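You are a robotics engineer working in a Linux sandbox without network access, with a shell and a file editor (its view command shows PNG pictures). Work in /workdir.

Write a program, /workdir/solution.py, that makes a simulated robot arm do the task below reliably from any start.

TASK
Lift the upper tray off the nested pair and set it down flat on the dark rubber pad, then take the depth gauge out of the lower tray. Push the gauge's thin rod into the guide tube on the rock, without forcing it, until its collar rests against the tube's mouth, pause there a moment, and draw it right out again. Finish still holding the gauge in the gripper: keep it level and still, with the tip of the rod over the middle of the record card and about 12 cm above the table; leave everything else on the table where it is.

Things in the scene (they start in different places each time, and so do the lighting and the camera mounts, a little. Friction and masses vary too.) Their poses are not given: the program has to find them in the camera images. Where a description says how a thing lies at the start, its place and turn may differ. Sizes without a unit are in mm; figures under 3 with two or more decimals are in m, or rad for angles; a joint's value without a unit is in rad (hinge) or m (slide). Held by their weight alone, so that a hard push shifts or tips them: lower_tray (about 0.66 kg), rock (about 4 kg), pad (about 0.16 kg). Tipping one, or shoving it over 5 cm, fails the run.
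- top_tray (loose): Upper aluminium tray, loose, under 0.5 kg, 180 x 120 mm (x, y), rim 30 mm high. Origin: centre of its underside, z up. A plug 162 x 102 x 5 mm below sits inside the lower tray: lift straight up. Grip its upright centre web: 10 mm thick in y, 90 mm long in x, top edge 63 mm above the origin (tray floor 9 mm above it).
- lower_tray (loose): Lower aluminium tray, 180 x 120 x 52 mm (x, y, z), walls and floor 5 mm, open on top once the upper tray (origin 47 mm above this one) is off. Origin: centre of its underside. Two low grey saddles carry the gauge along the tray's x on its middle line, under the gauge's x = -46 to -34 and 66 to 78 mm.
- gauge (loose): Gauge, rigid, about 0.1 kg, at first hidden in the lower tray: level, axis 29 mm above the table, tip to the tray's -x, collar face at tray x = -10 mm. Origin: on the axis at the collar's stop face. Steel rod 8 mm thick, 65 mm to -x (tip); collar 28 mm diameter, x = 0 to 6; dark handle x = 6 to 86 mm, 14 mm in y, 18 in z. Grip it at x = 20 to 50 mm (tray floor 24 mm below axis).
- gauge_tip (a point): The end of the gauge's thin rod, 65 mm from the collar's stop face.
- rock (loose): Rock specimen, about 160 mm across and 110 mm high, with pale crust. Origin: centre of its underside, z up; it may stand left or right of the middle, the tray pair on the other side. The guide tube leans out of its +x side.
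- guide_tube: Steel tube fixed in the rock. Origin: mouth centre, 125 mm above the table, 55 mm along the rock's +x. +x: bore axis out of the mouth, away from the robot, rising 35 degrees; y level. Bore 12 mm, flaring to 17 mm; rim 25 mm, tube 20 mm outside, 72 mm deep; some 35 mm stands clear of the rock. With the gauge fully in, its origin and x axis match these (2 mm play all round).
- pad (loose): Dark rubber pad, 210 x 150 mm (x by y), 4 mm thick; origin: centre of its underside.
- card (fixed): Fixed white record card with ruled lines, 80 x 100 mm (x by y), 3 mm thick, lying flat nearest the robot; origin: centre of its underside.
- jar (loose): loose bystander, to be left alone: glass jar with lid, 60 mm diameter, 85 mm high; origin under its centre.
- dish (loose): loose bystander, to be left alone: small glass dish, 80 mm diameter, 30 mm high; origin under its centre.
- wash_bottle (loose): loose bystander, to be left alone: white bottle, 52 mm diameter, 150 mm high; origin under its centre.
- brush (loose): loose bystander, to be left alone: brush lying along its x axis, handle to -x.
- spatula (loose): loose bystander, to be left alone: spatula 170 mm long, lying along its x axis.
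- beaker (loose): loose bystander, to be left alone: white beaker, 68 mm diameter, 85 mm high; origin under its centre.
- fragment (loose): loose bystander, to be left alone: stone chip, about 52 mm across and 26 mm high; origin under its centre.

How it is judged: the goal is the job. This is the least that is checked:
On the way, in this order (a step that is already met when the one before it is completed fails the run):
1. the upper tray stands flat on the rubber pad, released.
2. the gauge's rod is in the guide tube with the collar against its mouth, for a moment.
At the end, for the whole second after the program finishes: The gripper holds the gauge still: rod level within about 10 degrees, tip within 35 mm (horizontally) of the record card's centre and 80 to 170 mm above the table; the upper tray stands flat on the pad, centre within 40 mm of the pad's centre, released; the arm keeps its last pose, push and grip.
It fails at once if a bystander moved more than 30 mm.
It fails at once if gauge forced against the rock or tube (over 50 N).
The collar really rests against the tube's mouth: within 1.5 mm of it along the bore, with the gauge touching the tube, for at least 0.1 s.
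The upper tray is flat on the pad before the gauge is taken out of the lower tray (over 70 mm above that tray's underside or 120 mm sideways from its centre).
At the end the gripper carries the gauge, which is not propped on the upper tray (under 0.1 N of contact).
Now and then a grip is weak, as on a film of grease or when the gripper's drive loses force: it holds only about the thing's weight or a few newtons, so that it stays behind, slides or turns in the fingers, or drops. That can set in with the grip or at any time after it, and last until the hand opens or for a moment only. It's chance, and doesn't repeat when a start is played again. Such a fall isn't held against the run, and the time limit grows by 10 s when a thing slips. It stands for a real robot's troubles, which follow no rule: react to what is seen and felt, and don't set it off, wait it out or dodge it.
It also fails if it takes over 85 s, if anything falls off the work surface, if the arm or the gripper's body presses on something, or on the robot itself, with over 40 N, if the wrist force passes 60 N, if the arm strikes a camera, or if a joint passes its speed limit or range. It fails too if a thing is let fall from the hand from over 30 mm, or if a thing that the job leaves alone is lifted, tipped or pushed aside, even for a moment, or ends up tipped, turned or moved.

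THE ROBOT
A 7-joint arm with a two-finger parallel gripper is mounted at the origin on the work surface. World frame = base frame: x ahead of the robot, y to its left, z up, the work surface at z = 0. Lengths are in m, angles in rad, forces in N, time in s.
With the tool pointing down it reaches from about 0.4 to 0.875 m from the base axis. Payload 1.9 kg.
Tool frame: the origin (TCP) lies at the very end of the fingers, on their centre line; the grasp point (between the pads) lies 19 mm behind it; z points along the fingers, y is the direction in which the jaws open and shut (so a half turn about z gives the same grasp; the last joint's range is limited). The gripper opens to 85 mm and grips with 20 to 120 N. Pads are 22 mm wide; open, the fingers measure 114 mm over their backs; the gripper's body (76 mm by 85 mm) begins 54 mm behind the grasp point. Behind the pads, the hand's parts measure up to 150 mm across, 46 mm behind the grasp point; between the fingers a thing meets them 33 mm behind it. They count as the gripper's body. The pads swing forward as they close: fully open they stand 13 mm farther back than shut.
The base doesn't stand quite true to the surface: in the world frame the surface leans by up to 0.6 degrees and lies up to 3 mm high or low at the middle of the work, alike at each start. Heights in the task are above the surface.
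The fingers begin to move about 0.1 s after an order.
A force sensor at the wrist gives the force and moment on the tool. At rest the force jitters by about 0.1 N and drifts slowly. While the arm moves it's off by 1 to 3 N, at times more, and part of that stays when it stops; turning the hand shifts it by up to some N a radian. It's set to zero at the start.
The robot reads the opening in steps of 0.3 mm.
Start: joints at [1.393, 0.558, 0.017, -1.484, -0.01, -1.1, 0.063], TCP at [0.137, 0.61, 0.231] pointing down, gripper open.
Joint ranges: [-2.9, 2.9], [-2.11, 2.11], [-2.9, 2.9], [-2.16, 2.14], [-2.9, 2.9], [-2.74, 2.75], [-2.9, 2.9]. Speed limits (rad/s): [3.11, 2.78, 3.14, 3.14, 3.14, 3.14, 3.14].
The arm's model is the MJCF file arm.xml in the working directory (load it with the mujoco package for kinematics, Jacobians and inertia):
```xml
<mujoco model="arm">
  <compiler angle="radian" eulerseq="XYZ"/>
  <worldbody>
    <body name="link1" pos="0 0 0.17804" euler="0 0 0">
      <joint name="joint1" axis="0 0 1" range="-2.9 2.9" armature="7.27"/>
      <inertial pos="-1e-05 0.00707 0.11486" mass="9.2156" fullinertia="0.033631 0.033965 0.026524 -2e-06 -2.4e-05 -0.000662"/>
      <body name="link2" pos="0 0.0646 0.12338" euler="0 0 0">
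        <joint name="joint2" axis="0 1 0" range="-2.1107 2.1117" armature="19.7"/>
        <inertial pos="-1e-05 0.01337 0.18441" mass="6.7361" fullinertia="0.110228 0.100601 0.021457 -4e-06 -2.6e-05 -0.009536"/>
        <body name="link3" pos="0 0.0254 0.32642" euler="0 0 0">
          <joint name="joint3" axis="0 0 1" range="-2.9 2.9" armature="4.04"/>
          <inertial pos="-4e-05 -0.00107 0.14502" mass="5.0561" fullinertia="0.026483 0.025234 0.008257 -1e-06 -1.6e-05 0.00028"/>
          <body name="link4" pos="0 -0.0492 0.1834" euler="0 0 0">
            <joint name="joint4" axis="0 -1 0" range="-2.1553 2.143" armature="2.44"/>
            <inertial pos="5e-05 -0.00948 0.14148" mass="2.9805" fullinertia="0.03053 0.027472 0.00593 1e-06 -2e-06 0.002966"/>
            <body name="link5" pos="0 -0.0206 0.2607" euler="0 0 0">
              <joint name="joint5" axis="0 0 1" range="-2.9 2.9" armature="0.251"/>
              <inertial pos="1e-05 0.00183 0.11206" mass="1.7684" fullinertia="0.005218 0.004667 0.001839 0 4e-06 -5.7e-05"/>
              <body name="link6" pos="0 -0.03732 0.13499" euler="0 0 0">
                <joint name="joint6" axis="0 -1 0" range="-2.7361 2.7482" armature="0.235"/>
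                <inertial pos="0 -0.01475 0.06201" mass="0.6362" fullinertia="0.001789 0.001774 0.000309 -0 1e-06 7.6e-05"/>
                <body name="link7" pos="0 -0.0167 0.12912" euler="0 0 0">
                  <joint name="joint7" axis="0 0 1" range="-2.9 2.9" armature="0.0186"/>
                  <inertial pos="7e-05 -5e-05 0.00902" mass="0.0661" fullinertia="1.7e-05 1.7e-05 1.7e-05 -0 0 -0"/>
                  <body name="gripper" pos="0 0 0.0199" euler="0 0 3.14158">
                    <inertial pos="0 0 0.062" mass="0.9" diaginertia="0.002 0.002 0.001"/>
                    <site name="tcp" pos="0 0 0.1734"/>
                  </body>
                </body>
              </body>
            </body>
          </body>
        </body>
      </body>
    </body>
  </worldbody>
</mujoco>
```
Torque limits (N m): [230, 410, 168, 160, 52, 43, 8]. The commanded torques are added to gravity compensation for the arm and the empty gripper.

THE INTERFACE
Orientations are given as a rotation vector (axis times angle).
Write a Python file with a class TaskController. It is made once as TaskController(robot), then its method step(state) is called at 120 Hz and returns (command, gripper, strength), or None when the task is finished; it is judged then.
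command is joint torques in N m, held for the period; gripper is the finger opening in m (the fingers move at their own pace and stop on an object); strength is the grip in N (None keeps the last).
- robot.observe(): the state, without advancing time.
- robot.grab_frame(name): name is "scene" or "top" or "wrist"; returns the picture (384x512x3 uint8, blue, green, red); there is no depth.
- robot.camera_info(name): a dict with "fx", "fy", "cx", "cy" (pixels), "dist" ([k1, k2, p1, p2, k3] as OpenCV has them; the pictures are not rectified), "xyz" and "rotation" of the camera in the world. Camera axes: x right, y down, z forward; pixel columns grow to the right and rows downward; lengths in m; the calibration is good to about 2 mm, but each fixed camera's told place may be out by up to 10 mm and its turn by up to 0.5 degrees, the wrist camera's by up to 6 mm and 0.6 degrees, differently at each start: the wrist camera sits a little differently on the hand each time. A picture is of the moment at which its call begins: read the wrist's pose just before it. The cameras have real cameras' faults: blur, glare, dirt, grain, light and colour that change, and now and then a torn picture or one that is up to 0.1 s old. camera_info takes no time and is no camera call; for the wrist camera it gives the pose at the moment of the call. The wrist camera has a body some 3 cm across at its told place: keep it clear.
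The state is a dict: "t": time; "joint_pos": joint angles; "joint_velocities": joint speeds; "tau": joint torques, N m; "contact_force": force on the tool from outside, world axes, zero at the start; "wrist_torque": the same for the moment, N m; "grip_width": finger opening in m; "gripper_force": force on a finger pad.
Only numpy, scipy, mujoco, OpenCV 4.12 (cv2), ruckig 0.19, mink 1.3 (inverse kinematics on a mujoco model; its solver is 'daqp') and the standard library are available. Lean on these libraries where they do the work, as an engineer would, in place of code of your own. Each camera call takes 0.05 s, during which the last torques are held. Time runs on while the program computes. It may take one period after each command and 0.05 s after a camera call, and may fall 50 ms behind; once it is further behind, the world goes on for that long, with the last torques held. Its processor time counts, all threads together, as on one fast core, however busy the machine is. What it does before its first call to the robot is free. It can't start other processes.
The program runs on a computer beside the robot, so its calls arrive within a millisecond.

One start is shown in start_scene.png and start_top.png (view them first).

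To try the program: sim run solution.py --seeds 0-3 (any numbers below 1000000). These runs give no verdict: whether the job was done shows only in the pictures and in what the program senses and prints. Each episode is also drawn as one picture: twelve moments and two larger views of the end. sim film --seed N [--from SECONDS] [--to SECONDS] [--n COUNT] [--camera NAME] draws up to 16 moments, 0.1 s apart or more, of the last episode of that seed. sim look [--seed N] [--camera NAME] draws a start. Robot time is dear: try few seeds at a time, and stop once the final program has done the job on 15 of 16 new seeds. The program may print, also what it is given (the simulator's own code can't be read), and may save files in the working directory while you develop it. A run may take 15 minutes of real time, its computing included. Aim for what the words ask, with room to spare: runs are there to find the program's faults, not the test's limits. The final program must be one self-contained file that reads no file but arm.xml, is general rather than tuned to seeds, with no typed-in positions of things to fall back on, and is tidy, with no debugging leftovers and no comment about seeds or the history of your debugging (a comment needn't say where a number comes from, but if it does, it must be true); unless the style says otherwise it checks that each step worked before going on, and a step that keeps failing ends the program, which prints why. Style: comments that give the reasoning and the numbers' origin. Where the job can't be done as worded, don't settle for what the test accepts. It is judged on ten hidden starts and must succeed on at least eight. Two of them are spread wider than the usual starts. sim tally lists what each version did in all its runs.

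View /workdir/start_scene.png

View /workdir/start_top.png

```bash
cd /workdir; ls -la; cat arm.xml | head -5; sim --help; sim run --help; sim look --help; sim film --help; nproc; python -V
```

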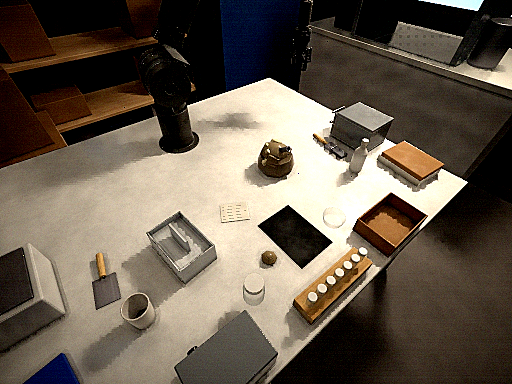

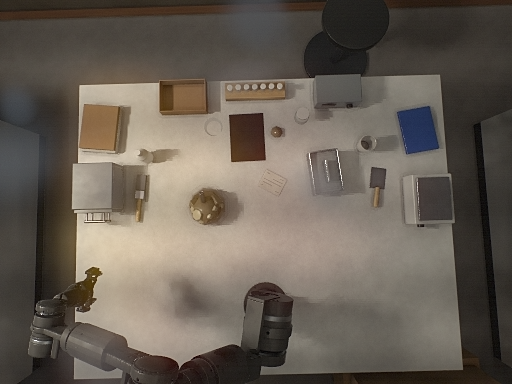

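```text
total 604
drwxr-xr-x  3 agent agent   4096 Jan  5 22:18 .
drwxr-xr-x 23 root  root    4096 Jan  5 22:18 ..
-rw-r--r--  1 agent agent   2421 Jan  1  1970 arm.xml
drwxr-xr-x  2 agent agent   4096 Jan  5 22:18 pics
-rw-r--r--  1 agent agent 356013 Jan  1  1970 start_scene.png
-rw-r--r--  1 agent agent 244231 Jan  1  1970 start_top.png
<mujoco model="arm">
  <compiler angle="radian" eulerseq="XYZ"/>
  <worldbody>
    <body name="link1" pos="0 0 0.17804" euler="0 0 0">
      <joint name="joint1" axis="0 0 1" range="-2.9 2.9" armature="7.27"/>
usage: sim [-h] {run,look,film,tally} ...

positional arguments:
  {run,look,film,tally}

options:
  -h, --help            show this help message and exit
usage: sim run [-h] [--seeds SEEDS] [--film] program

positional arguments:
  program

options:
  -h, --help     show this help message and exit
  --seeds SEEDS
  --film
usage: sim look [-h] [--seed SEED] [--camera CAMERA]

options:
  -h, --help       show this help message and exit
  --seed SEED
  --camera CAMERA
usage: sim film [-h] [--seed SEED] [--from START] [--to STOP] [--n N]
                [--camera CAMERA]

options:
  -h, --help       show this help message and exit
  --seed SEED
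  --from START
  --to STOP
  --n N
  --camera CAMERA
4
Python 3.13.15
```

```bash
cd /workdir; for s in 0 1 2 3; do sim look --seed $s --camera top; done; sim look --seed 0 --camera wrist; sim look --seed 1; ls pics; sim tally
```

```text
picture: /workdir/pics/look_1.png
picture: /workdir/pics/look_2.png
picture: /workdir/pics/look_3.png
picture: /workdir/pics/look_4.png
picture: /workdir/pics/look_5.png
picture: /workdir/pics/look_6.png
look_1.png
look_2.png
look_3.png
look_4.png
look_5.png
look_6.png
no runs yet
```

```bash
cd /workdir; python -c "
import cv2,numpy as np
im=[cv2.imread(f'pics/look_{i}.png') for i in range(1,7)]
print([i.shape for i in im])
im=[cv2.resize(i,(768,576)) for i in im]
cv2.imwrite('m.png',np.vstack([np.hstack(im[i:i+2]) for i in (0,2,4)]))"
```

View /workdir/m.png

```text
[(384, 512, 3), (384, 512, 3), (384, 512, 3), (384, 512, 3), (384, 512, 3), (384, 512, 3)]
```

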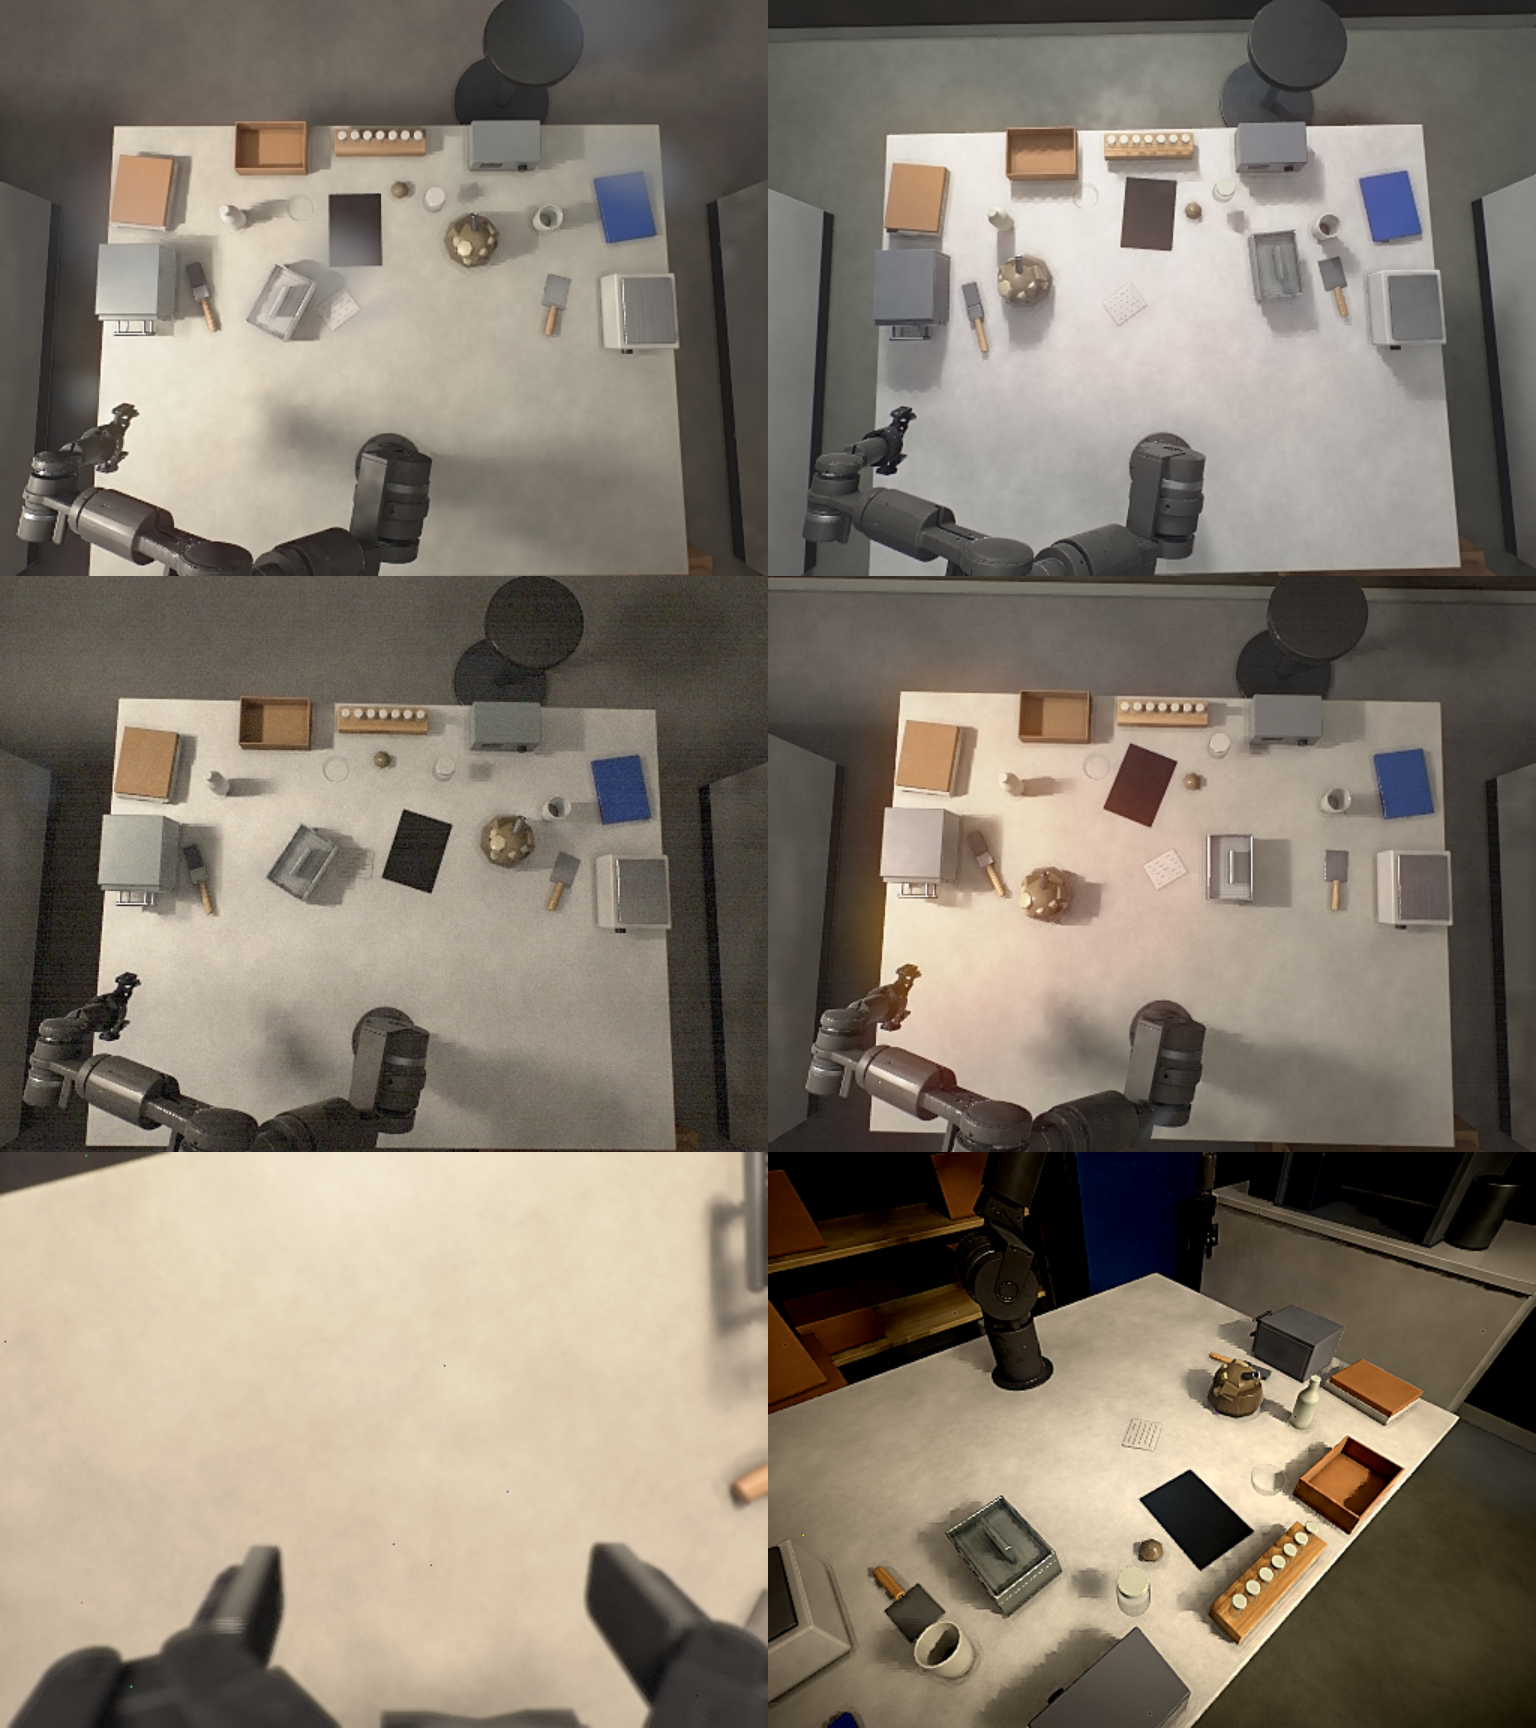

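```bash
cd /workdir; mkdir -p dev data; cat > dev/probe0.py <<'E'
import numpy as np, mujoco
from scipy.spatial.transform import Rotation as Rot
class TaskController:
    def __init__(s, robot):
        m=mujoco.MjModel.from_xml_path('arm.xml'); d=mujoco.MjData(m)
        st=robot.observe(); print(st)
        d.qpos[:]=st['joint_pos']; mujoco.mj_forward(m,d)
        R=d.site_xmat[0].reshape(3,3); p=d.site_xpos[0]; print(R,p)
        for n in ('scene','top','wrist'):
            c=robot.camera_info(n); print(n,c); print(Rot.from_rotvec(c['rotation']).as_matrix())
        print(R.T@(np.array(c['xyz'])-p), R.T@Rot.from_rotvec(c['rotation']).as_matrix())
        import os; print(os.getcwd())
    def step(s,st): return None
E
sim run dev/probe0.py --seeds 0-1
```

```text
seed 0: ran (1.3 s)
  peaks (forces smoothed over 0.04 s; joint_speed as a share of its limit): {'wrist_N': 0.05, 'joint_speed': 0.0}
  printed:
    {'t': 0.0, 'joint_pos': array([ 1.39319013,  0.55885826,  0.01743344, -1.48481982, -0.01020666,
           -1.09965133,  0.06263688]), 'joint_velocities': array([-2.59804462e-03, -1.07704390e-03, -2.14124990e-03, -8.51468627e-05,
            1.21883699e-03,  3.98217326e-03,  3.95677416e-04]), 'tau': array([-5.15604077e-01, -5.04431974e+01, -2.55695198e+00,  1.49988633e+01,
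           -7.40482940e-01,  4.99263576e-03,  5.34184612e-02]), 'contact_force': array([0., 0., 0.]), 'wrist_torque': array([-0.00398137, -0.0025753 , -0.00598862]), 'gripper_force': 0.0, 'grip_width': 0.085272}
    [[ 2.19010674e-01  9.75722375e-01 -4.13658376e-04]
     [ 9.75721062e-01 -2.19011058e-01 -1.60143506e-03]
     [-1.65315178e-03 -5.28838181e-05 -9.99998632e-01]] [0.13672271 0.60951406 0.23041664]
    scene {'fx': 263.6088888888889, 'fy': 263.6088888888889, 'cx': 255.5, 'cy': 191.5, 'dist': array([-0.0091,  0.0116,  0.    ,  0.    ,  0.    ]), 'xyz': array([ 1.01438613, -0.34822399,  0.75849672]), 'rotation': array([-2.21097665, -1.03608928,  0.40627568])}
    [[ 0.6389469   0.56634214 -0.52057991]
     [ 0.76924445 -0.4731639   0.42939364]
     [-0.00313591 -0.67481294 -0.73798215]]
    top {'fx': 389.408, 'fy': 389.408, 'cx': 253.036, 'cy': 173.66, 'dist': array([0., 0., 0., 0., 0.]), 'xyz': array([0.38068718, 0.02758546, 1.65232608]), 'rotation': array([-2.15161008,  2.17340929, -0.1279948 ])}
    [[-0.0101677  -0.9932117   0.11587554]
     [-0.99994718  0.00992488 -0.00267227]
     [ 0.00150408 -0.11589659 -0.99326015]]
    wrist {'fx': 348.05600000000004, 'fy': 347.136, 'cx': 253.60399999999998, 'cy': 194.41199999999998, 'dist': array([-5.113e-02,  5.475e-02, -3.000e-05,  4.200e-04, -1.768e-02]), 'xyz': array([0.13956263, 0.68339188, 0.37226689]), 'rotation': array([ 2.83583875, -0.31262299, -0.04597665])}
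    [[ 9.75978875e-01 -2.08705449e-01 -6.25081708e-02]
     [-2.17865061e-01 -9.35243404e-01 -2.79024355e-01]
     [-2.26451228e-04  2.85940222e-01 -9.58247431e-01]]
    [ 0.07247162 -0.01341659 -0.14196954] [[ 1.17463726e-03 -9.58718112e-01 -2.84355768e-01]
     [ 9.99999295e-01  1.17494964e-03  1.69474090e-04]
     [ 1.71625828e-04 -2.84355767e-01  9.58718816e-01]]
    /workdir
seed 1: ran (1.3 s)
  peaks (forces smoothed over 0.04 s; joint_speed as a share of its limit): {'wrist_N': 0.05, 'joint_speed': 0.0}
  printed:
    {'t': 0.0, 'joint_pos': array([ 1.39321382,  0.55887997,  0.01740041, -1.4848434 , -0.01019996,
           -1.09958868,  0.06259007]), 'joint_velocities': array([-0.00222063, -0.00011855,  0.00278284,  0.00214761,  0.00154281,
            0.0020231 ,  0.0011351 ]), 'tau': array([-5.07813327e-01, -5.03852269e+01, -2.52908341e+00,  1.50678708e+01,
           -6.88843486e-01,  2.72573985e-02,  5.25107979e-02]), 'contact_force': array([0., 0., 0.]), 'wrist_torque': array([ 0.00590963, -0.01352096,  0.00400031]), 'gripper_force': 0.0, 'grip_width': 0.085272}
    [[ 2.18972004e-01  9.75731060e-01 -4.00102177e-04]
     [ 9.75729771e-01 -2.18972366e-01 -1.58635064e-03]
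     [-1.63546291e-03 -4.30252262e-05 -9.99998662e-01]] [0.13672511 0.60951767 0.23039649]
    scene {'fx': 263.6088888888889, 'fy': 263.6088888888889, 'cx': 255.5, 'cy': 191.5, 'dist': array([-0.0091,  0.0116,  0.    ,  0.    ,  0.    ]), 'xyz': array([ 1.01895951, -0.37076027,  0.71782698]), 'rotation': array([-2.18519925, -0.98856859,  0.4059864 ])}
    [[ 0.66049624  0.53348466 -0.52833592]
     [ 0.75082883 -0.46846357  0.46561568]
     [ 0.00089269 -0.70422724 -0.70997409]]
    top {'fx': 389.408, 'fy': 389.408, 'cx': 253.036, 'cy': 173.66, 'dist': array([0., 0., 0., 0., 0.]), 'xyz': array([0.35750969, 0.03936505, 1.67105723]), 'rotation': array([-2.13440205,  2.17879962, -0.12753662])}
    [[-0.02027689 -0.9923657   0.12165179]
     [-0.99978169  0.02073946  0.00253729]
     [-0.00504091 -0.12157379 -0.9925696 ]]
    wrist {'fx': 348.05600000000004, 'fy': 347.136, 'cx': 253.60399999999998, 'cy': 194.41199999999998, 'dist': array([-5.113e-02,  5.475e-02, -3.000e-05,  4.200e-04, -1.768e-02]), 'xyz': array([0.13955902, 0.68339317, 0.37226878]), 'rotation': array([ 2.83583875, -0.31262299, -0.04597665])}
    [[ 9.75978875e-01 -2.08705449e-01 -6.25081708e-02]
     [-2.17865061e-01 -9.35243404e-01 -2.79024355e-01]
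     [-2.26451228e-04  2.85940222e-01 -9.58247431e-01]]
    [ 0.07247105 -0.01341766 -0.14199043] [[ 1.13499489e-03 -9.58713128e-01 -2.84372731e-01]
     [ 9.99999339e-01  1.13976881e-03  1.48688002e-04]
     [ 1.81570031e-04 -2.84372712e-01  9.58713788e-01]]
    /workdir
2 run
```

```bash
cd /workdir; cat > dev/probe1.py <<'E'
import numpy as np, pickle
class TaskController:
    def __init__(s, robot):
        D={}
        for n in ('top','scene'):
            D[n]=(robot.camera_info(n),[robot.grab_frame(n) for _ in range(3)])
        tag='%06d'%(int(abs(D['top'][0]['xyz'][0])*1e9)%1000000)
        pickle.dump(D,open(f'data/fix_{tag}.pkl','wb')); print('TAG',tag, robot.observe()['joint_pos'].round(4))
    def step(s,st): return None
E
sim run dev/probe1.py --seeds 0-23 > log.txt; python - <<'E'
import re,os
t=open('log.txt').read()
for s,g in re.findall(r'seed (\d+):.*?TAG (\d+)',t,re.S): os.rename(f'data/fix_{g}.pkl',f'data/fix{s}.pkl')
print(t[:700])
import pickle,cv2,numpy as np
from scipy.spatial.transform import Rotation as Rot
out=[]
for s in range(24):
    c,f=pickle.load(open(f'data/fix{s}.pkl','rb'))['top']
    im=np.median(f,0).astype(np.uint8)
    X,Y=np.meshgrid(np.arange(.95,.25,-.0025),np.arange(.6,-.6,-.0025),indexing='ij')
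    P=(np.stack([X,Y,0*X],-1)-c['xyz'])@Rot.from_rotvec(c['rotation']).as_matrix()
    o=cv2.remap(im,(P[...,0]/P[...,2]*c['fx']+c['cx']).astype('f4'),(P[...,1]/P[...,2]*c['fy']+c['cy']).astype('f4'),cv2.INTER_CUBIC)
    cv2.putText(o,str(s),(5,270),0,.7,(0,0,255),2);out.append(o)
cv2.imwrite('m.png',np.vstack([np.hstack(out[i:i+4]) for i in range(0,24,4)]))
E
```

View /workdir/m.png

```text
seed 0: ran (1.6 s)
  peaks (forces smoothed over 0.04 s; joint_speed as a share of its limit): {'wrist_N': 0.05, 'joint_speed': 0.0}
  printed:
    TAG 687180 [ 1.3932  0.5589  0.0174 -1.4848 -0.0102 -1.0996  0.0626]
seed 1: ran (1.6 s)
  peaks (forces smoothed over 0.04 s; joint_speed as a share of its limit): {'wrist_N': 0.05, 'joint_speed': 0.0}
  printed:
    TAG 509692 [ 1.3932  0.5588  0.0174 -1.4848 -0.0102 -1.0996  0.0626]
seed 2: ran (1.6 s)
  peaks (forces smoothed over 0.04 s; joint_speed as a share of its limit): {'wrist_N': 0.05, 'joint_speed': 0.0}
  printed:
    TAG 382592 [ 1.3932  0.5589  0.0174 -1.4848 -0.0102 -1.0996  0.0626]
seed 3: ran (1.6 s)
  peaks (forces smoothed o
```

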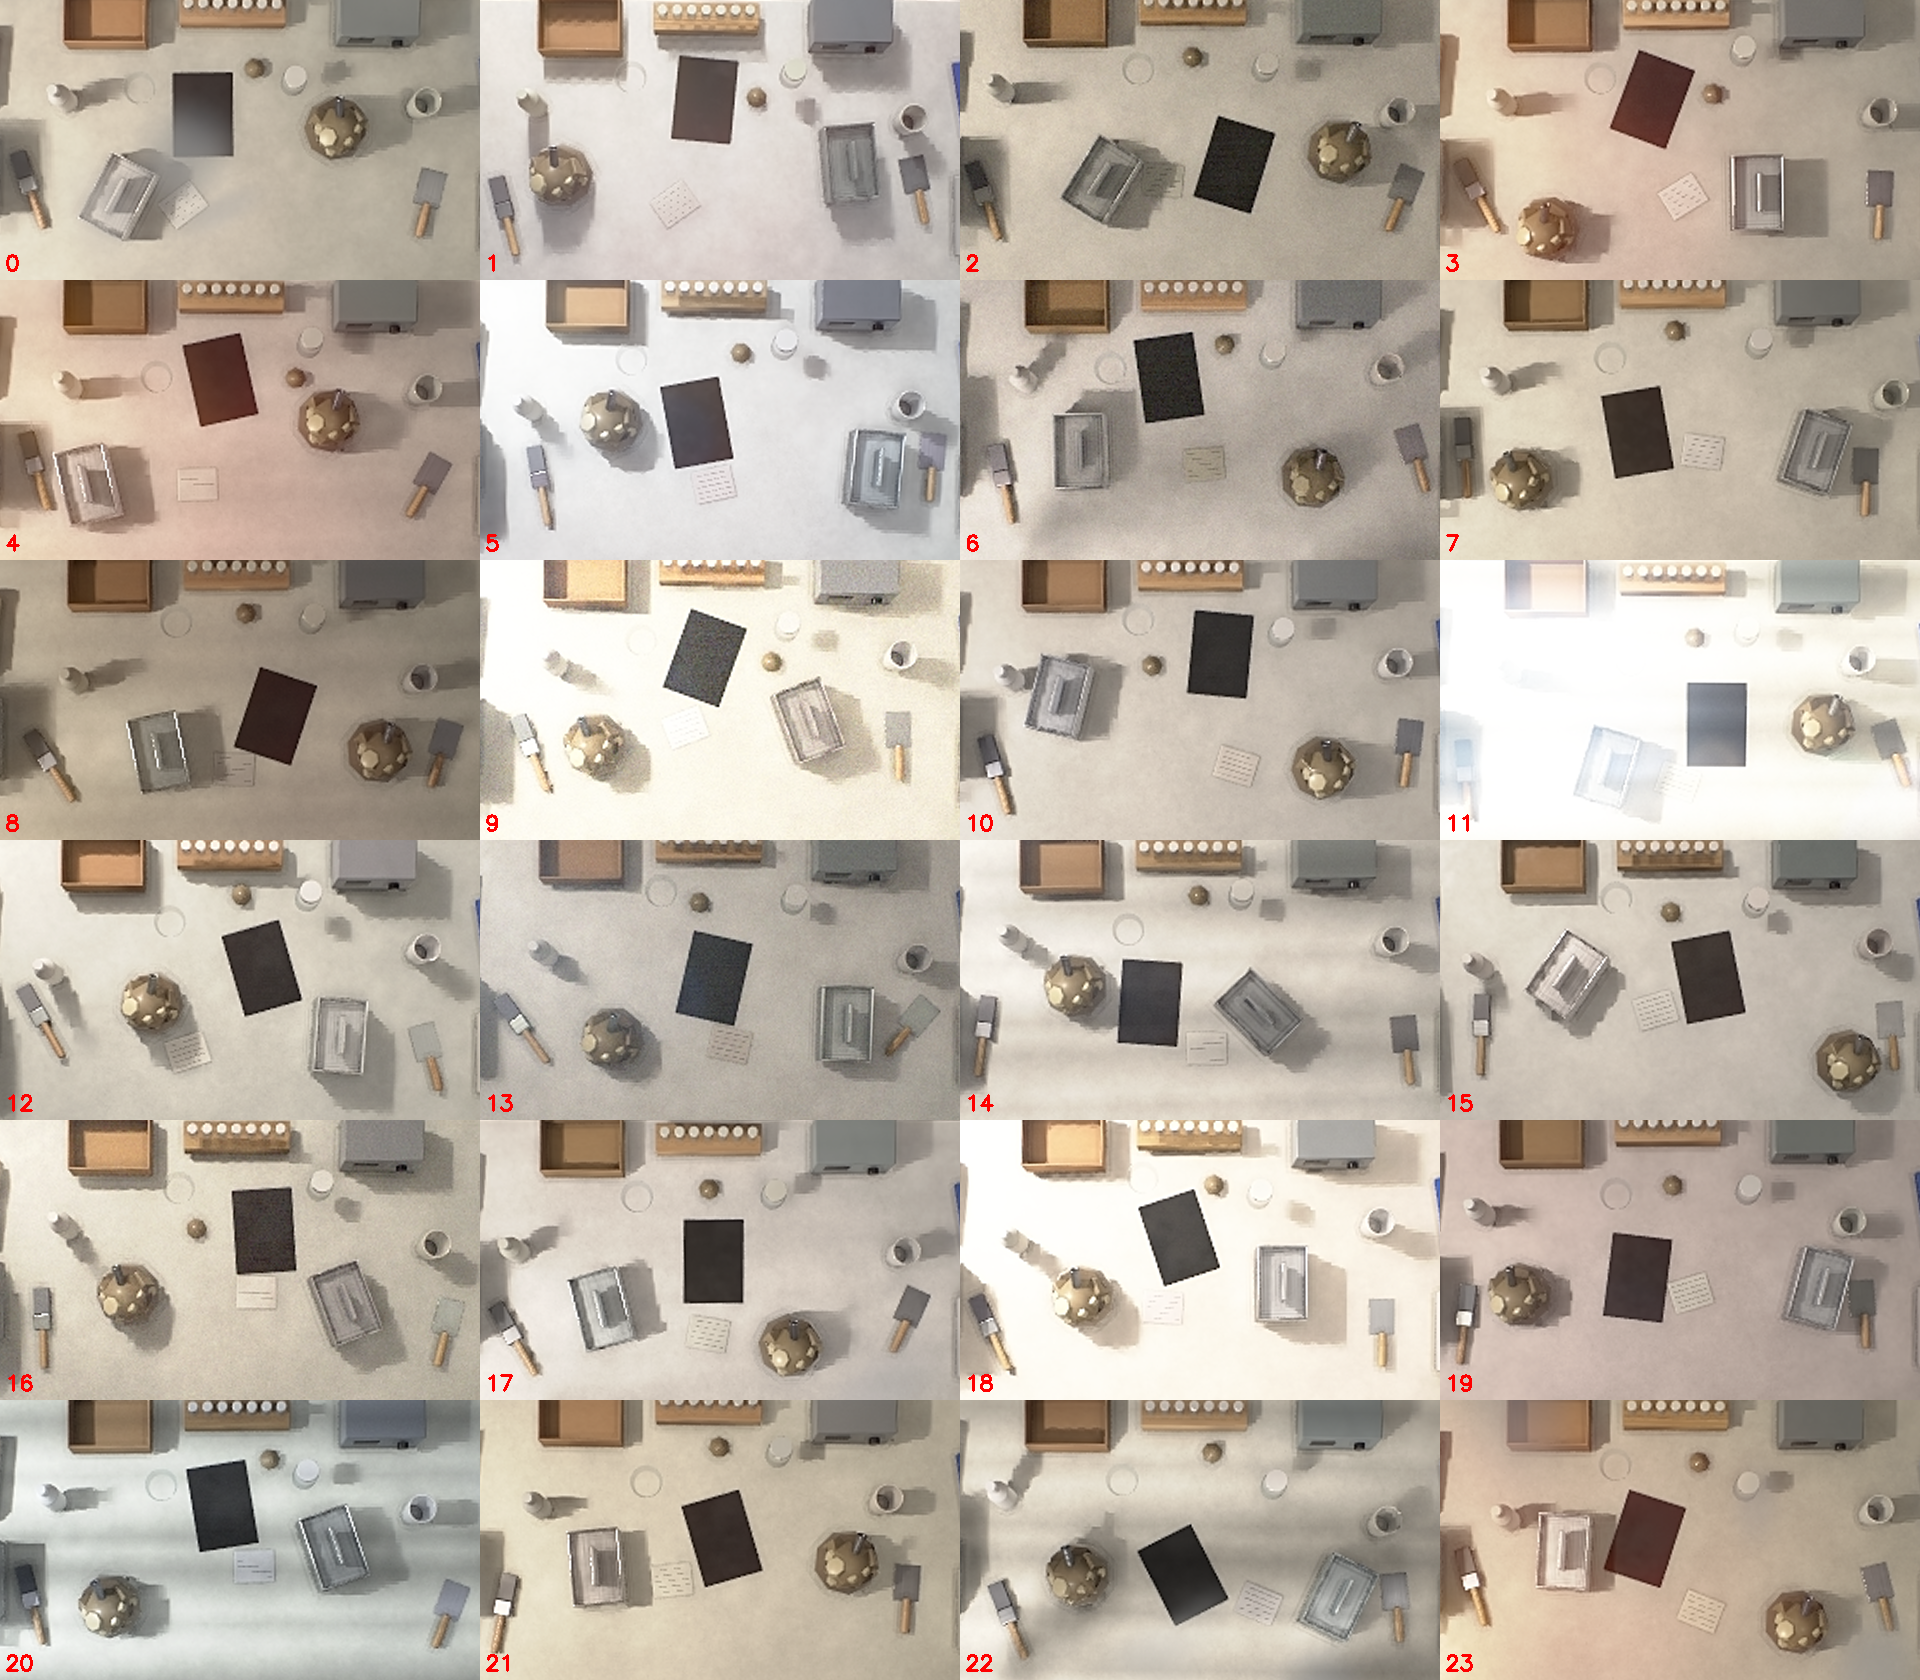

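```bash
cd /workdir; cat > dev/vis0.py <<'E'
import numpy as np, cv2
from scipy.spatial.transform import Rotation as Rot
cv2.setNumThreads(1)
class View:
    def __init__(s,info,img):
        s.info=info; s.img=img; s.p=np.array(info['xyz']); s.R=Rot.from_rotvec(info['rotation']).as_matrix()
    def project(s,P):
        c=s.info; Q=(P-s.p)@s.R; z=np.maximum(Q[...,2],1e-3); x=Q[...,0]/z; y=Q[...,1]/z
        k1,k2,p1,p2,k3=c['dist']; r=np.minimum(x*x+y*y,1.5); f=1+r*(k1+r*(k2+r*k3))
        return np.stack([(x*f+2*p1*x*y+p2*(r+2*x*x))*c['fx']+c['cx'],(y*f+p1*(r+2*y*y)+2*p2*x*y)*c['fy']+c['cy']],-1)
    def plan(s,centre,half,step,z):
        X,Y=np.meshgrid(*[centre[i]+np.arange(-round(half[i]/step),round(half[i]/step)+1)*step for i in (0,1)])
        uv=s.project(np.stack([X,Y,X*0+z],-1)).astype('f4')
        return cv2.remap(s.img,uv,None,cv2.INTER_LINEAR,borderMode=cv2.BORDER_REPLICATE).astype('f4'),X,Y
def unit_grad(g,floor):
    g=cv2.GaussianBlur(g,(0,0),.7)
    gx,gy=cv2.Sobel(g,-1,1,0)/8,cv2.Sobel(g,-1,0,1)/8
    m=np.sqrt(gx*gx+gy*gy+floor**2); return gx/m,gy/m
def shift(a,d): return cv2.warpAffine(a,np.float32([[1,0,-d[0]],[0,1,-d[1]]]),a.shape[::-1])
def rect_scores(g,size,step,yaws,floor,dark=False):
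    gx,gy=unit_grad(g,floor); h,w=g.shape; out=[]
    B=int(np.hypot(*size)/2/step)+2
    gx=np.pad(gx,B);gy=np.pad(gy,B)
    for a in yaws:
        tot=np.ones((h,w),'f4')
        for k in range(4):
            n=np.float32([np.cos(a+k*np.pi/2),np.sin(a+k*np.pi/2)]); t=np.array([-n[1],n[0]])
            e=gx*n[0]+gy*n[1]
            if dark: e=np.maximum(e,0)
            e=e*e; e*=e
            acc=np.zeros((h,w),'f4')
            for u in np.linspace(-.46,.46,12):
                i,j=np.rint((n*size[k%2]/2+t*u*size[1-k%2])/step).astype(int)+B
                acc+=e[j:j+h,i:i+w]
            tot*=acc/12+.05
        out.append(np.sqrt(np.sqrt(tot)))
    return np.array(out)
def best(S,X,Y,yaws,excl=.08):
    k,j,i=np.unravel_index(S.argmax(),S.shape)
    sec=(S.max(0)*(np.hypot(X-X[j,i],Y-Y[j,i])>excl)).max()
    return np.array([X[j,i],Y[j,i],yaws[k]]),S.max(),sec
def coarse(views):
    C,H,st=(.57,0),(.40,.66),.005
    yaws=np.radians(np.arange(-90,90,5.)); res={}
    def fuse(Ss):
        return Ss[0]+sum(np.array([cv2.dilate(a,np.ones((9,9),'u1')) for a in S]) for S in Ss[1:])
    Ss=[]
    for v in views:
        im,X,Y=v.plan(C,H,st,.004); g=im.mean(2)
        inner=cv2.blur(g,(21,21)); Ss.append(rect_scores(g,(.21,.15),st,yaws,6,True)*np.clip(1.3-inner/np.median(g),0,1))
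    ok=(X>.3)&(X<.82)&(abs(Y)<.52)
    res['pad']=best(fuse(Ss)*ok,X,Y,yaws); p=res['pad'][0]
    ok&=np.hypot(X-p[0],Y-p[1])>.12
    Ss=[]
    for v in views:
        im,X,Y=v.plan(C,H,st,.05); L=np.log(im+20); g=L.mean(2); warm=L[...,2]-L[...,0]
        r=np.hypot(*np.mgrid[-22:23,-22:23])*st; an=np.arctan2(*np.mgrid[-22:23,-22:23])
        f=np.clip(2*(warm-np.median(warm))-(g-np.median(g)),-2,1.5)
        sec=[]
        for k in range(8):
            m=np.cos(an-k*np.pi/4)>.92; a=(m&(r>.03)&(r<.07)).astype('f4'); b=(m&(r>.085)&(r<.105)).astype('f4')
            sec.append(cv2.filter2D(f,-1,a/a.sum()-b/b.sum()))
        Ss.append(np.sort(sec,0)[:4].mean(0)[None].clip(0))
    res['rock']=best(fuse(Ss)*ok,X,Y,[0]); p=res['rock'][0]
    ok&=(np.hypot(X-p[0],Y-p[1])>.15)&(Y*p[1]<0)
    Ss=[]
    for v in views:
        im,X,Y=v.plan(C,H,st,.077); g=im.mean(2)
        Ss.append(rect_scores(g,(.177,.117),st,yaws,2))
    res['tray']=best(fuse(Ss)*ok,X,Y,yaws)
    return res
if __name__=='__main__':
    import pickle,time
    out=[]
    for s in range(24):
        D=pickle.load(open(f'data/fix{s}.pkl','rb'))
        vs=[View(D[n][0],np.median(D[n][1],0).astype('u1')) for n in('top','scene')]
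        t=time.time(); r=coarse(vs); print(s,'%.2f'%(time.time()-t),*[f'{k} {v[0].round(3)} {v[1]:.2f}/{v[2]:.2f}' for k,v in r.items()])
        im=cv2.resize(vs[1].img,None,fx=1,fy=1)
        for k,sz,z in(('pad',(.21,.15),0),('tray',(.18,.12),.077),('rock',(.14,.14),.05)):
            x,y,a=r[k][0]; P=Rot.from_euler('z',a).apply(np.array([[1,1,0],[1,-1,0],[-1,-1,0],[-1,1,0]])*[sz[0]/2,sz[1]/2,0])+[x,y,z]
            cv2.polylines(im,[vs[1].project(P).round().astype('i4')],True,(0,255,0))
        out.append(im[80:340,40:480])
    cv2.imwrite('m.png',np.vstack([np.hstack(out[i:i+4]) for i in range(0,24,4)]))
E
python dev/vis0.py
```

View /workdir/m.png

```text
0 0.21 pad [0.665 0.095 0.   ] 1.78/0.50 rock [ 0.615 -0.23   0.   ] 1.49/0.51 tray [ 0.455  0.29  -0.436] 1.66/1.09
1 0.20 pad [ 0.7    0.04  -0.087] 1.84/0.59 rock [0.51 0.39 0.  ] 0.99/0.59 tray [ 0.54  -0.315  0.087] 1.54/1.04
2 0.19 pad [ 0.54  -0.085 -0.262] 1.93/0.65 rock [ 0.565 -0.335  0.   ] 1.50/0.72 tray [ 0.49   0.24  -0.524] 1.74/1.00
3 0.19 pad [ 0.7    0.07  -0.349] 1.94/0.59 rock [0.375 0.325 0.   ] 1.31/0.80 tray [ 0.465 -0.185  0.   ] 1.76/1.19
4 0.19 pad [0.7   0.05  0.175] 1.87/0.58 rock [ 0.59 -0.21  0.  ] 1.58/0.64 tray [0.44  0.365 0.262] 1.73/1.19
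5 0.19 pad [0.595 0.06  0.175] 1.93/0.69 rock [0.595 0.26  0.   ] 1.19/0.60 tray [ 0.475 -0.375 -0.087] 1.72/1.14
6 0.20 pad [0.705 0.08  0.175] 1.92/0.64 rock [ 0.465 -0.27   0.   ] 1.46/0.52 tray [0.515 0.285 0.   ] 1.59/1.05
7 0.19 pad [0.57  0.105 0.175] 1.97/0.68 rock [0.455 0.375 0.   ] 1.20/0.68 tray [ 0.51  -0.315 -0.349] 1.55/1.12
8 0.20 pad [ 0.56  -0.085 -0.349] 1.94/0.61 rock [ 0.465 -0.335  0.   ] 1.25/0.61 tray [0.465 0.195 0.175] 1.45/1.04
9 0.21 pad [ 0.705  0.04  -0.349] 1.94/0.58 rock [0.49 0.3  0.  ] 1.19/0.69 tray [ 0.545 -0.215  0.349] 1.48/0.98
10 0.22 pad [ 0.715 -0.05  -0.087] 1.99/0.62 rock [ 0.435 -0.3    0.   ] 1.20/0.50 tray [ 0.595  0.34  -0.262] 1.66/1.14
11 0.23 pad [ 0.54 -0.09  0.  ] 1.75/0.57 rock [ 0.535 -0.345  0.   ] 1.14/0.61 tray [ 0.43   0.18  -0.262] 1.63/0.99
12 0.22 pad [ 0.63  -0.055  0.262] 1.95/0.48 rock [0.54 0.21 0.  ] 0.94/0.27 tray [ 0.455 -0.24  -0.087] 1.67/0.92
13 0.21 pad [ 0.605  0.015 -0.175] 1.85/0.68 rock [0.45  0.255 0.   ] 1.11/0.59 tray [ 0.49  -0.305  0.   ] 1.79/0.97
14 0.22 pad [ 0.545  0.125 -0.087] 1.89/0.57 rock [0.58 0.3  0.  ] 1.17/0.59 tray [ 0.52  -0.135  0.785] 1.75/0.99
15 0.21 pad [ 0.605 -0.07   0.175] 1.98/0.63 rock [ 0.395 -0.4    0.   ] 1.18/0.47 tray [ 0.605  0.27  -0.611] 1.76/1.02
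16 0.21 pad [ 0.675 -0.06   0.087] 1.89/0.62 rock [0.525 0.26  0.   ] 0.97/0.59 tray [ 0.49  -0.24   0.349] 1.49/0.93
17 0.21 pad [0.595 0.02  0.   ] 2.01/0.60 rock [ 0.39  -0.165  0.   ] 1.30/0.82 tray [0.48  0.285 0.262] 1.83/1.23
18 0.21 pad [0.655 0.055 0.349] 1.90/0.56 rock [0.515 0.28  0.   ] 1.32/0.55 tray [ 0.54 -0.19  0.  ] 1.77/1.05
19 0.22 pad [ 0.555  0.105 -0.087] 1.90/0.65 rock [0.51  0.335 0.   ] 1.12/0.54 tray [ 0.515 -0.335 -0.262] 1.68/1.13
20 0.21 pad [0.685 0.045 0.175] 1.94/0.62 rock [0.435 0.32  0.   ] 1.07/0.81 tray [ 0.575 -0.215  0.262] 1.49/1.12
21 0.22 pad [ 0.605 -0.005  0.262] 1.73/0.52 rock [ 0.535 -0.3    0.   ] 1.00/0.24 tray [0.52  0.295 0.087] 1.72/0.92
22 0.22 pad [0.515 0.045 0.436] 1.94/0.57 rock [0.505 0.295 0.   ] 1.20/0.71 tray [ 0.45  -0.315 -0.436] 1.46/1.04
23 0.21 pad [ 0.605  0.09  -0.349] 1.80/0.55 rock [ 0.395 -0.28   0.   ] 1.06/0.45 tray [ 0.555  0.28  -0.087] 1.80/0.98
```

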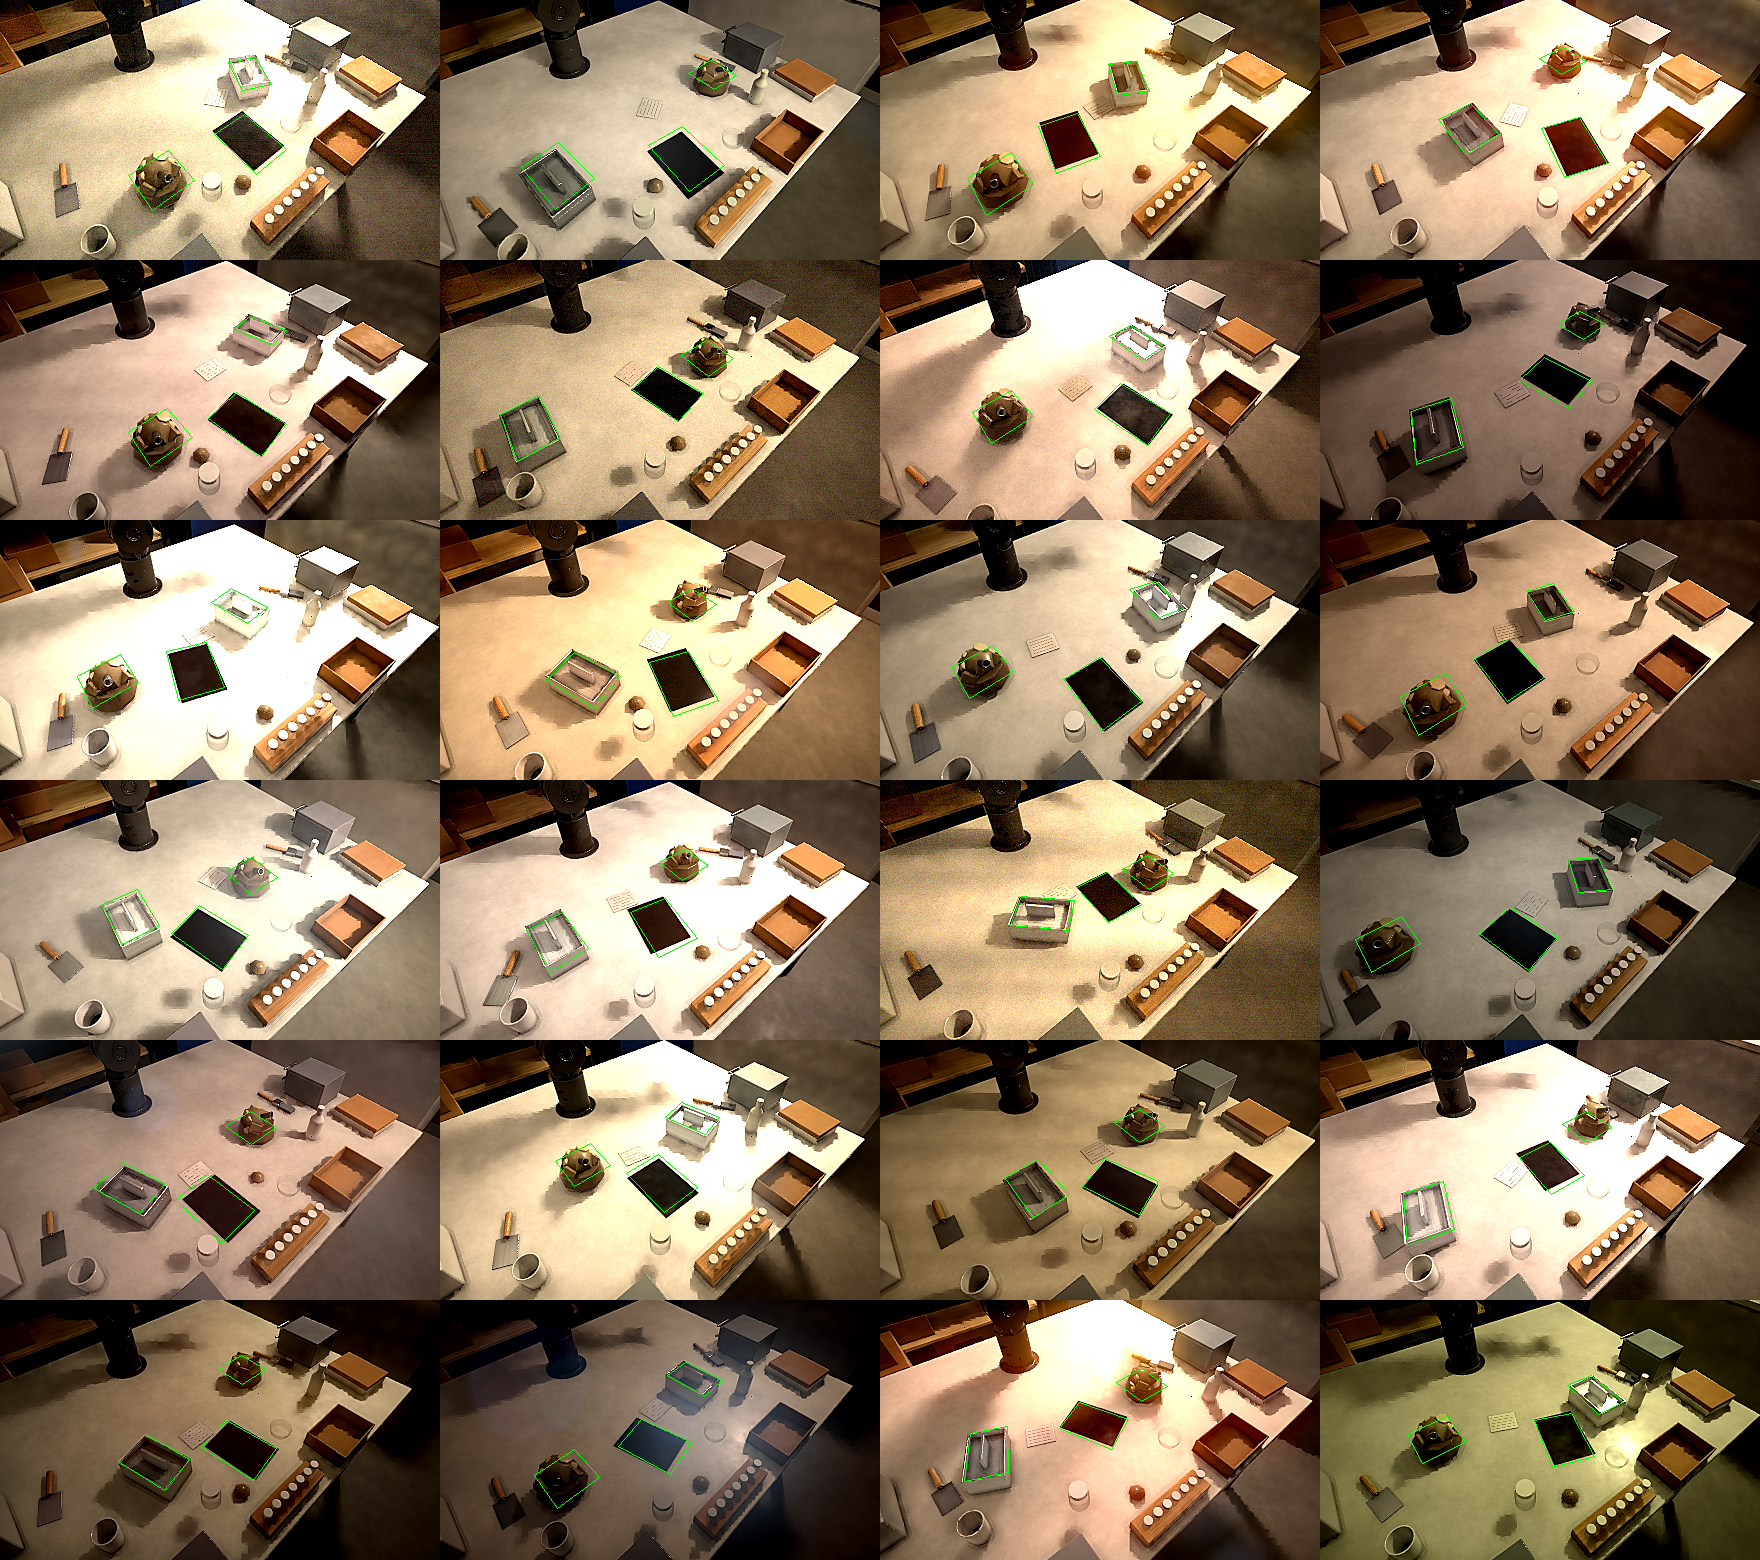

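```bash
cd /workdir; sed '/^if __name__/,$d' dev/vis0.py > dev/probe2.py; cat >> dev/probe2.py <<'E'
import mujoco, mink, pickle
from scipy.interpolate import CubicSpline
DT=1/120
def rot(p): return Rot.from_euler('ZYX',p[3:6]).as_matrix()
FLIP=np.diag([1.,-1,-1])
class TaskController:
    def __init__(s,robot):
        s.m=mujoco.MjModel.from_xml_path('arm.xml'); s.d=mujoco.MjData(s.m)
        s.cfg=mink.Configuration(s.m); s.ft=mink.FrameTask('tcp','site',1.,.3); s.pt=mink.PostureTask(s.m,[0,0,.003,0,0,0,0],gain=.3); s.pt.set_target(np.zeros(7))
        s.lim=[mink.ConfigurationLimit(s.m,min_distance_from_limits=.05)]
        s.robot=robot; s.st=robot.observe(); s.q=s.st['joint_pos'].copy(); s.v=np.zeros(7); s.a=np.zeros(7); s.I=np.zeros(7)
        s.d.qpos[:]=s.q; mujoco.mj_forward(s.m,s.d); s.pose=np.r_[s.d.site_xpos[0],Rot.from_matrix(s.d.site_xmat[0].reshape(3,3)@FLIP).as_euler('ZYX')]
        s.g=.085; s.F=60; s.log=[]; s.views=[]; s.gen=s.run(); s.M=np.zeros((7,7))
    def ik(s,p,q):
        s.cfg.update(q); s.ft.set_target(mink.SE3.from_rotation_and_translation(mink.SO3.from_matrix(rot(p)@FLIP),p[:3]))
        for i in range(20):
            s.cfg.integrate_inplace(mink.solve_ik(s.cfg,[s.ft,s.pt],1.,'daqp',1e-7,limits=s.lim),1.)
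            e=np.linalg.norm(s.ft.compute_error(s.cfg))
            if e<1e-5: break
        if e>1e-3: print('IK',p,e)
        return s.cfg.q.copy()
    def move(s,p,T=0):
        p=np.array(p,float); cyl=lambda p:np.r_[np.hypot(p[0],p[1]),np.arctan2(p[1],p[0]),p[2:]]
        a,b=cyl(s.pose),cyl(p); Q=[s.q]; U=np.linspace(0,1,12)
        for u in U[1:]:
            c=a+(b-a)*u; Q.append(s.ik(np.r_[c[0]*np.cos(c[1]),c[0]*np.sin(c[1]),c[2:]],Q[-1]))
        sp=CubicSpline(U,Q); L=np.linalg.norm(p[:3]-s.pose[:3]); dq=abs(sp(U,1)).max()
        T=max(T,1.875*dq/1.8,np.sqrt(5.8*dq/6),np.sqrt(5.8*L/1.5),.3); yield
        t0=s.st['t']
        while True:
            x=min((s.st['t']-t0)/T,1); u=x**3*(10-15*x+6*x*x); du=30*x*x*(1-x)**2/T; ddu=60*x*(1-x)*(1-2*x)/T/T
            s.q=sp(u); s.v=sp(u,1)*du; s.a=sp(u,2)*du*du+sp(u,1)*ddu; yield
            if x>=1: break
        s.pose=p
    def wait(s,T):
        t=s.st['t']
        while s.st['t']<t+T: yield
    def snap(s,name):
        yield from s.wait(.3)
        for k in range(2):
            c=s.robot.camera_info('wrist'); im=s.robot.grab_frame('wrist'); s.views.append((name,c,im,s.st['joint_pos'],s.st['t'])); yield; yield
        return View(c,im)
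    def look(s,name,P,yaw,pitch,roll,dist,back=.25):
        p=np.r_[0,0,0,yaw,pitch,roll]; R=rot(p)@FLIP
        p[:3]=np.array(P)-R@(np.array([.0725,-.0134,-.142])+dist*np.array([-np.sin(back),0,np.cos(back)]))
        print(name,p.round(3)); yield from s.move(p); return (yield from s.snap(name))
    def run(s):
        vs=[View(s.robot.camera_info(n),s.robot.grab_frame(n)) for n in('top','scene')]; s.tag='%06d'%(int(abs(vs[0].p[0])*1e9)%1000000)
        r=coarse(vs); yield
        pad,rock,tray=[r[k][0] for k in('pad','rock','tray')]
        yield from s.look('card',[.5,0,0],0,-.15,0,.5)
        yield from s.look('pad',[*pad[:2],0],1.3,0,0,.38,.2)
        yield from s.look('pad',[*pad[:2],0],-1.3,0,0,.38,.2)
        M=[rock[0]+.055,rock[1],.125]
        yield from s.look('rock',M,-.9,.15,0,.26,.33)
        yield from s.look('rock',M,0,.15,0,.26,.33)
        yield from s.look('rock',M,.9,.15,0,.26,.33)
        yield from s.look('rock',M,0,-.25,0,.22)
        yield from s.look('tray',[*tray[:2],.08],tray[2]+1.2,0,0,.3,.2)
        v=yield from s.look('tray',[*tray[:2],.08],tray[2],-.1,0,.32,.2)
        im,X,Y=v.plan(tray,(.14,.14),.0015,.077); yaws=tray[2]+np.radians(np.arange(-6,6.1,1))
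        tray,_,_=best(rect_scores(im.mean(2),(.18,.12),.0015,yaws,2),X,Y,yaws); print(tray); yield
        yield from s.move([*tray[:2],.15,tray[2],0,0]); s.g=.05
        yield from s.move([*tray[:2],.075,tray[2],0,0],.8); s.g=0; yield from s.wait(1); yield from s.snap('held')
        yield from s.move([*tray[:2],.14,tray[2],0,0],.8); yield from s.snap('held')
        yield from s.move([*pad[:2],.14,pad[2],0,0]); yield from s.move([*pad[:2],.038,pad[2],0,0],1.5); yield from s.snap('held')
        s.g=.085; yield from s.wait(.7); yield from s.move([*pad[:2],.2,pad[2],0,0]); yield from s.snap('placed')
        yield from s.look('gauge',[*tray[:2],.03],tray[2],-.1,.3,.27,.2)
        yield from s.look('gauge',[*tray[:2],.03],tray[2],-.1,-.3,.27,.2)
    def step(s,st):
        s.st=st
        try: next(s.gen)
        except StopIteration:
            pickle.dump((s.log,s.views),open(f'data/p2_{s.tag}.pkl','wb')); print('TAG',s.tag); return None
        s.d.qpos[:]=st['joint_pos']; mujoco.mj_forward(s.m,s.d)
        e=s.q-st['joint_pos']; w=26
        def Mx(v):
            o=np.zeros(7); mujoco.mj_mulM(s.m,s.d,o,v); return o
        s.I+=Mx(w*w*e)*5*DT
        tau=Mx(s.a+w*w*e+1.7*w*(s.v-st['joint_velocities']))+s.I
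        s.log.append(np.r_[st['t'],s.q,st['joint_pos'],s.v,tau-Mx(s.a),st['contact_force'],st['wrist_torque'],st['grip_width'],st['gripper_force']])
        return tau,s.g,s.F
E
sim run dev/probe2.py --seeds 0
```

```text
seed 0: ran (36.54 s, 0.2 s of it while the program computed)
  peaks (forces smoothed over 0.04 s; joint_speed as a share of its limit): {'wrist_N': 11.12, 'joint_speed': 0.56}
  printed:
    card [ 0.499 -0.013  0.346  0.    -0.15   0.   ]
    pad [0.679 0.094 0.23  1.3   0.    0.   ]
    pad [ 0.653  0.089  0.23  -1.3    0.     0.   ]
    rock [ 0.676 -0.26   0.226 -0.9    0.15   0.   ]
    rock [ 0.697 -0.243  0.226  0.     0.15   0.   ]
    rock [ 0.697 -0.217  0.226  0.9    0.15   0.   ]
    rock [ 0.635 -0.243  0.189  0.    -0.25   0.   ]
    tray [0.46  0.276 0.232 0.764 0.    0.   ]
    tray [ 0.431  0.294  0.25  -0.436 -0.1    0.   ]
    [ 0.4465     0.292     -0.4712389]
    gauge [ 0.397  0.262  0.141 -0.471 -0.1    0.3  ]
    gauge [ 0.43   0.327  0.149 -0.471 -0.1   -0.3  ]
    TAG 687180
seed 0 drawn, picture: /workdir/pics/film_27_0.png
1 run
```

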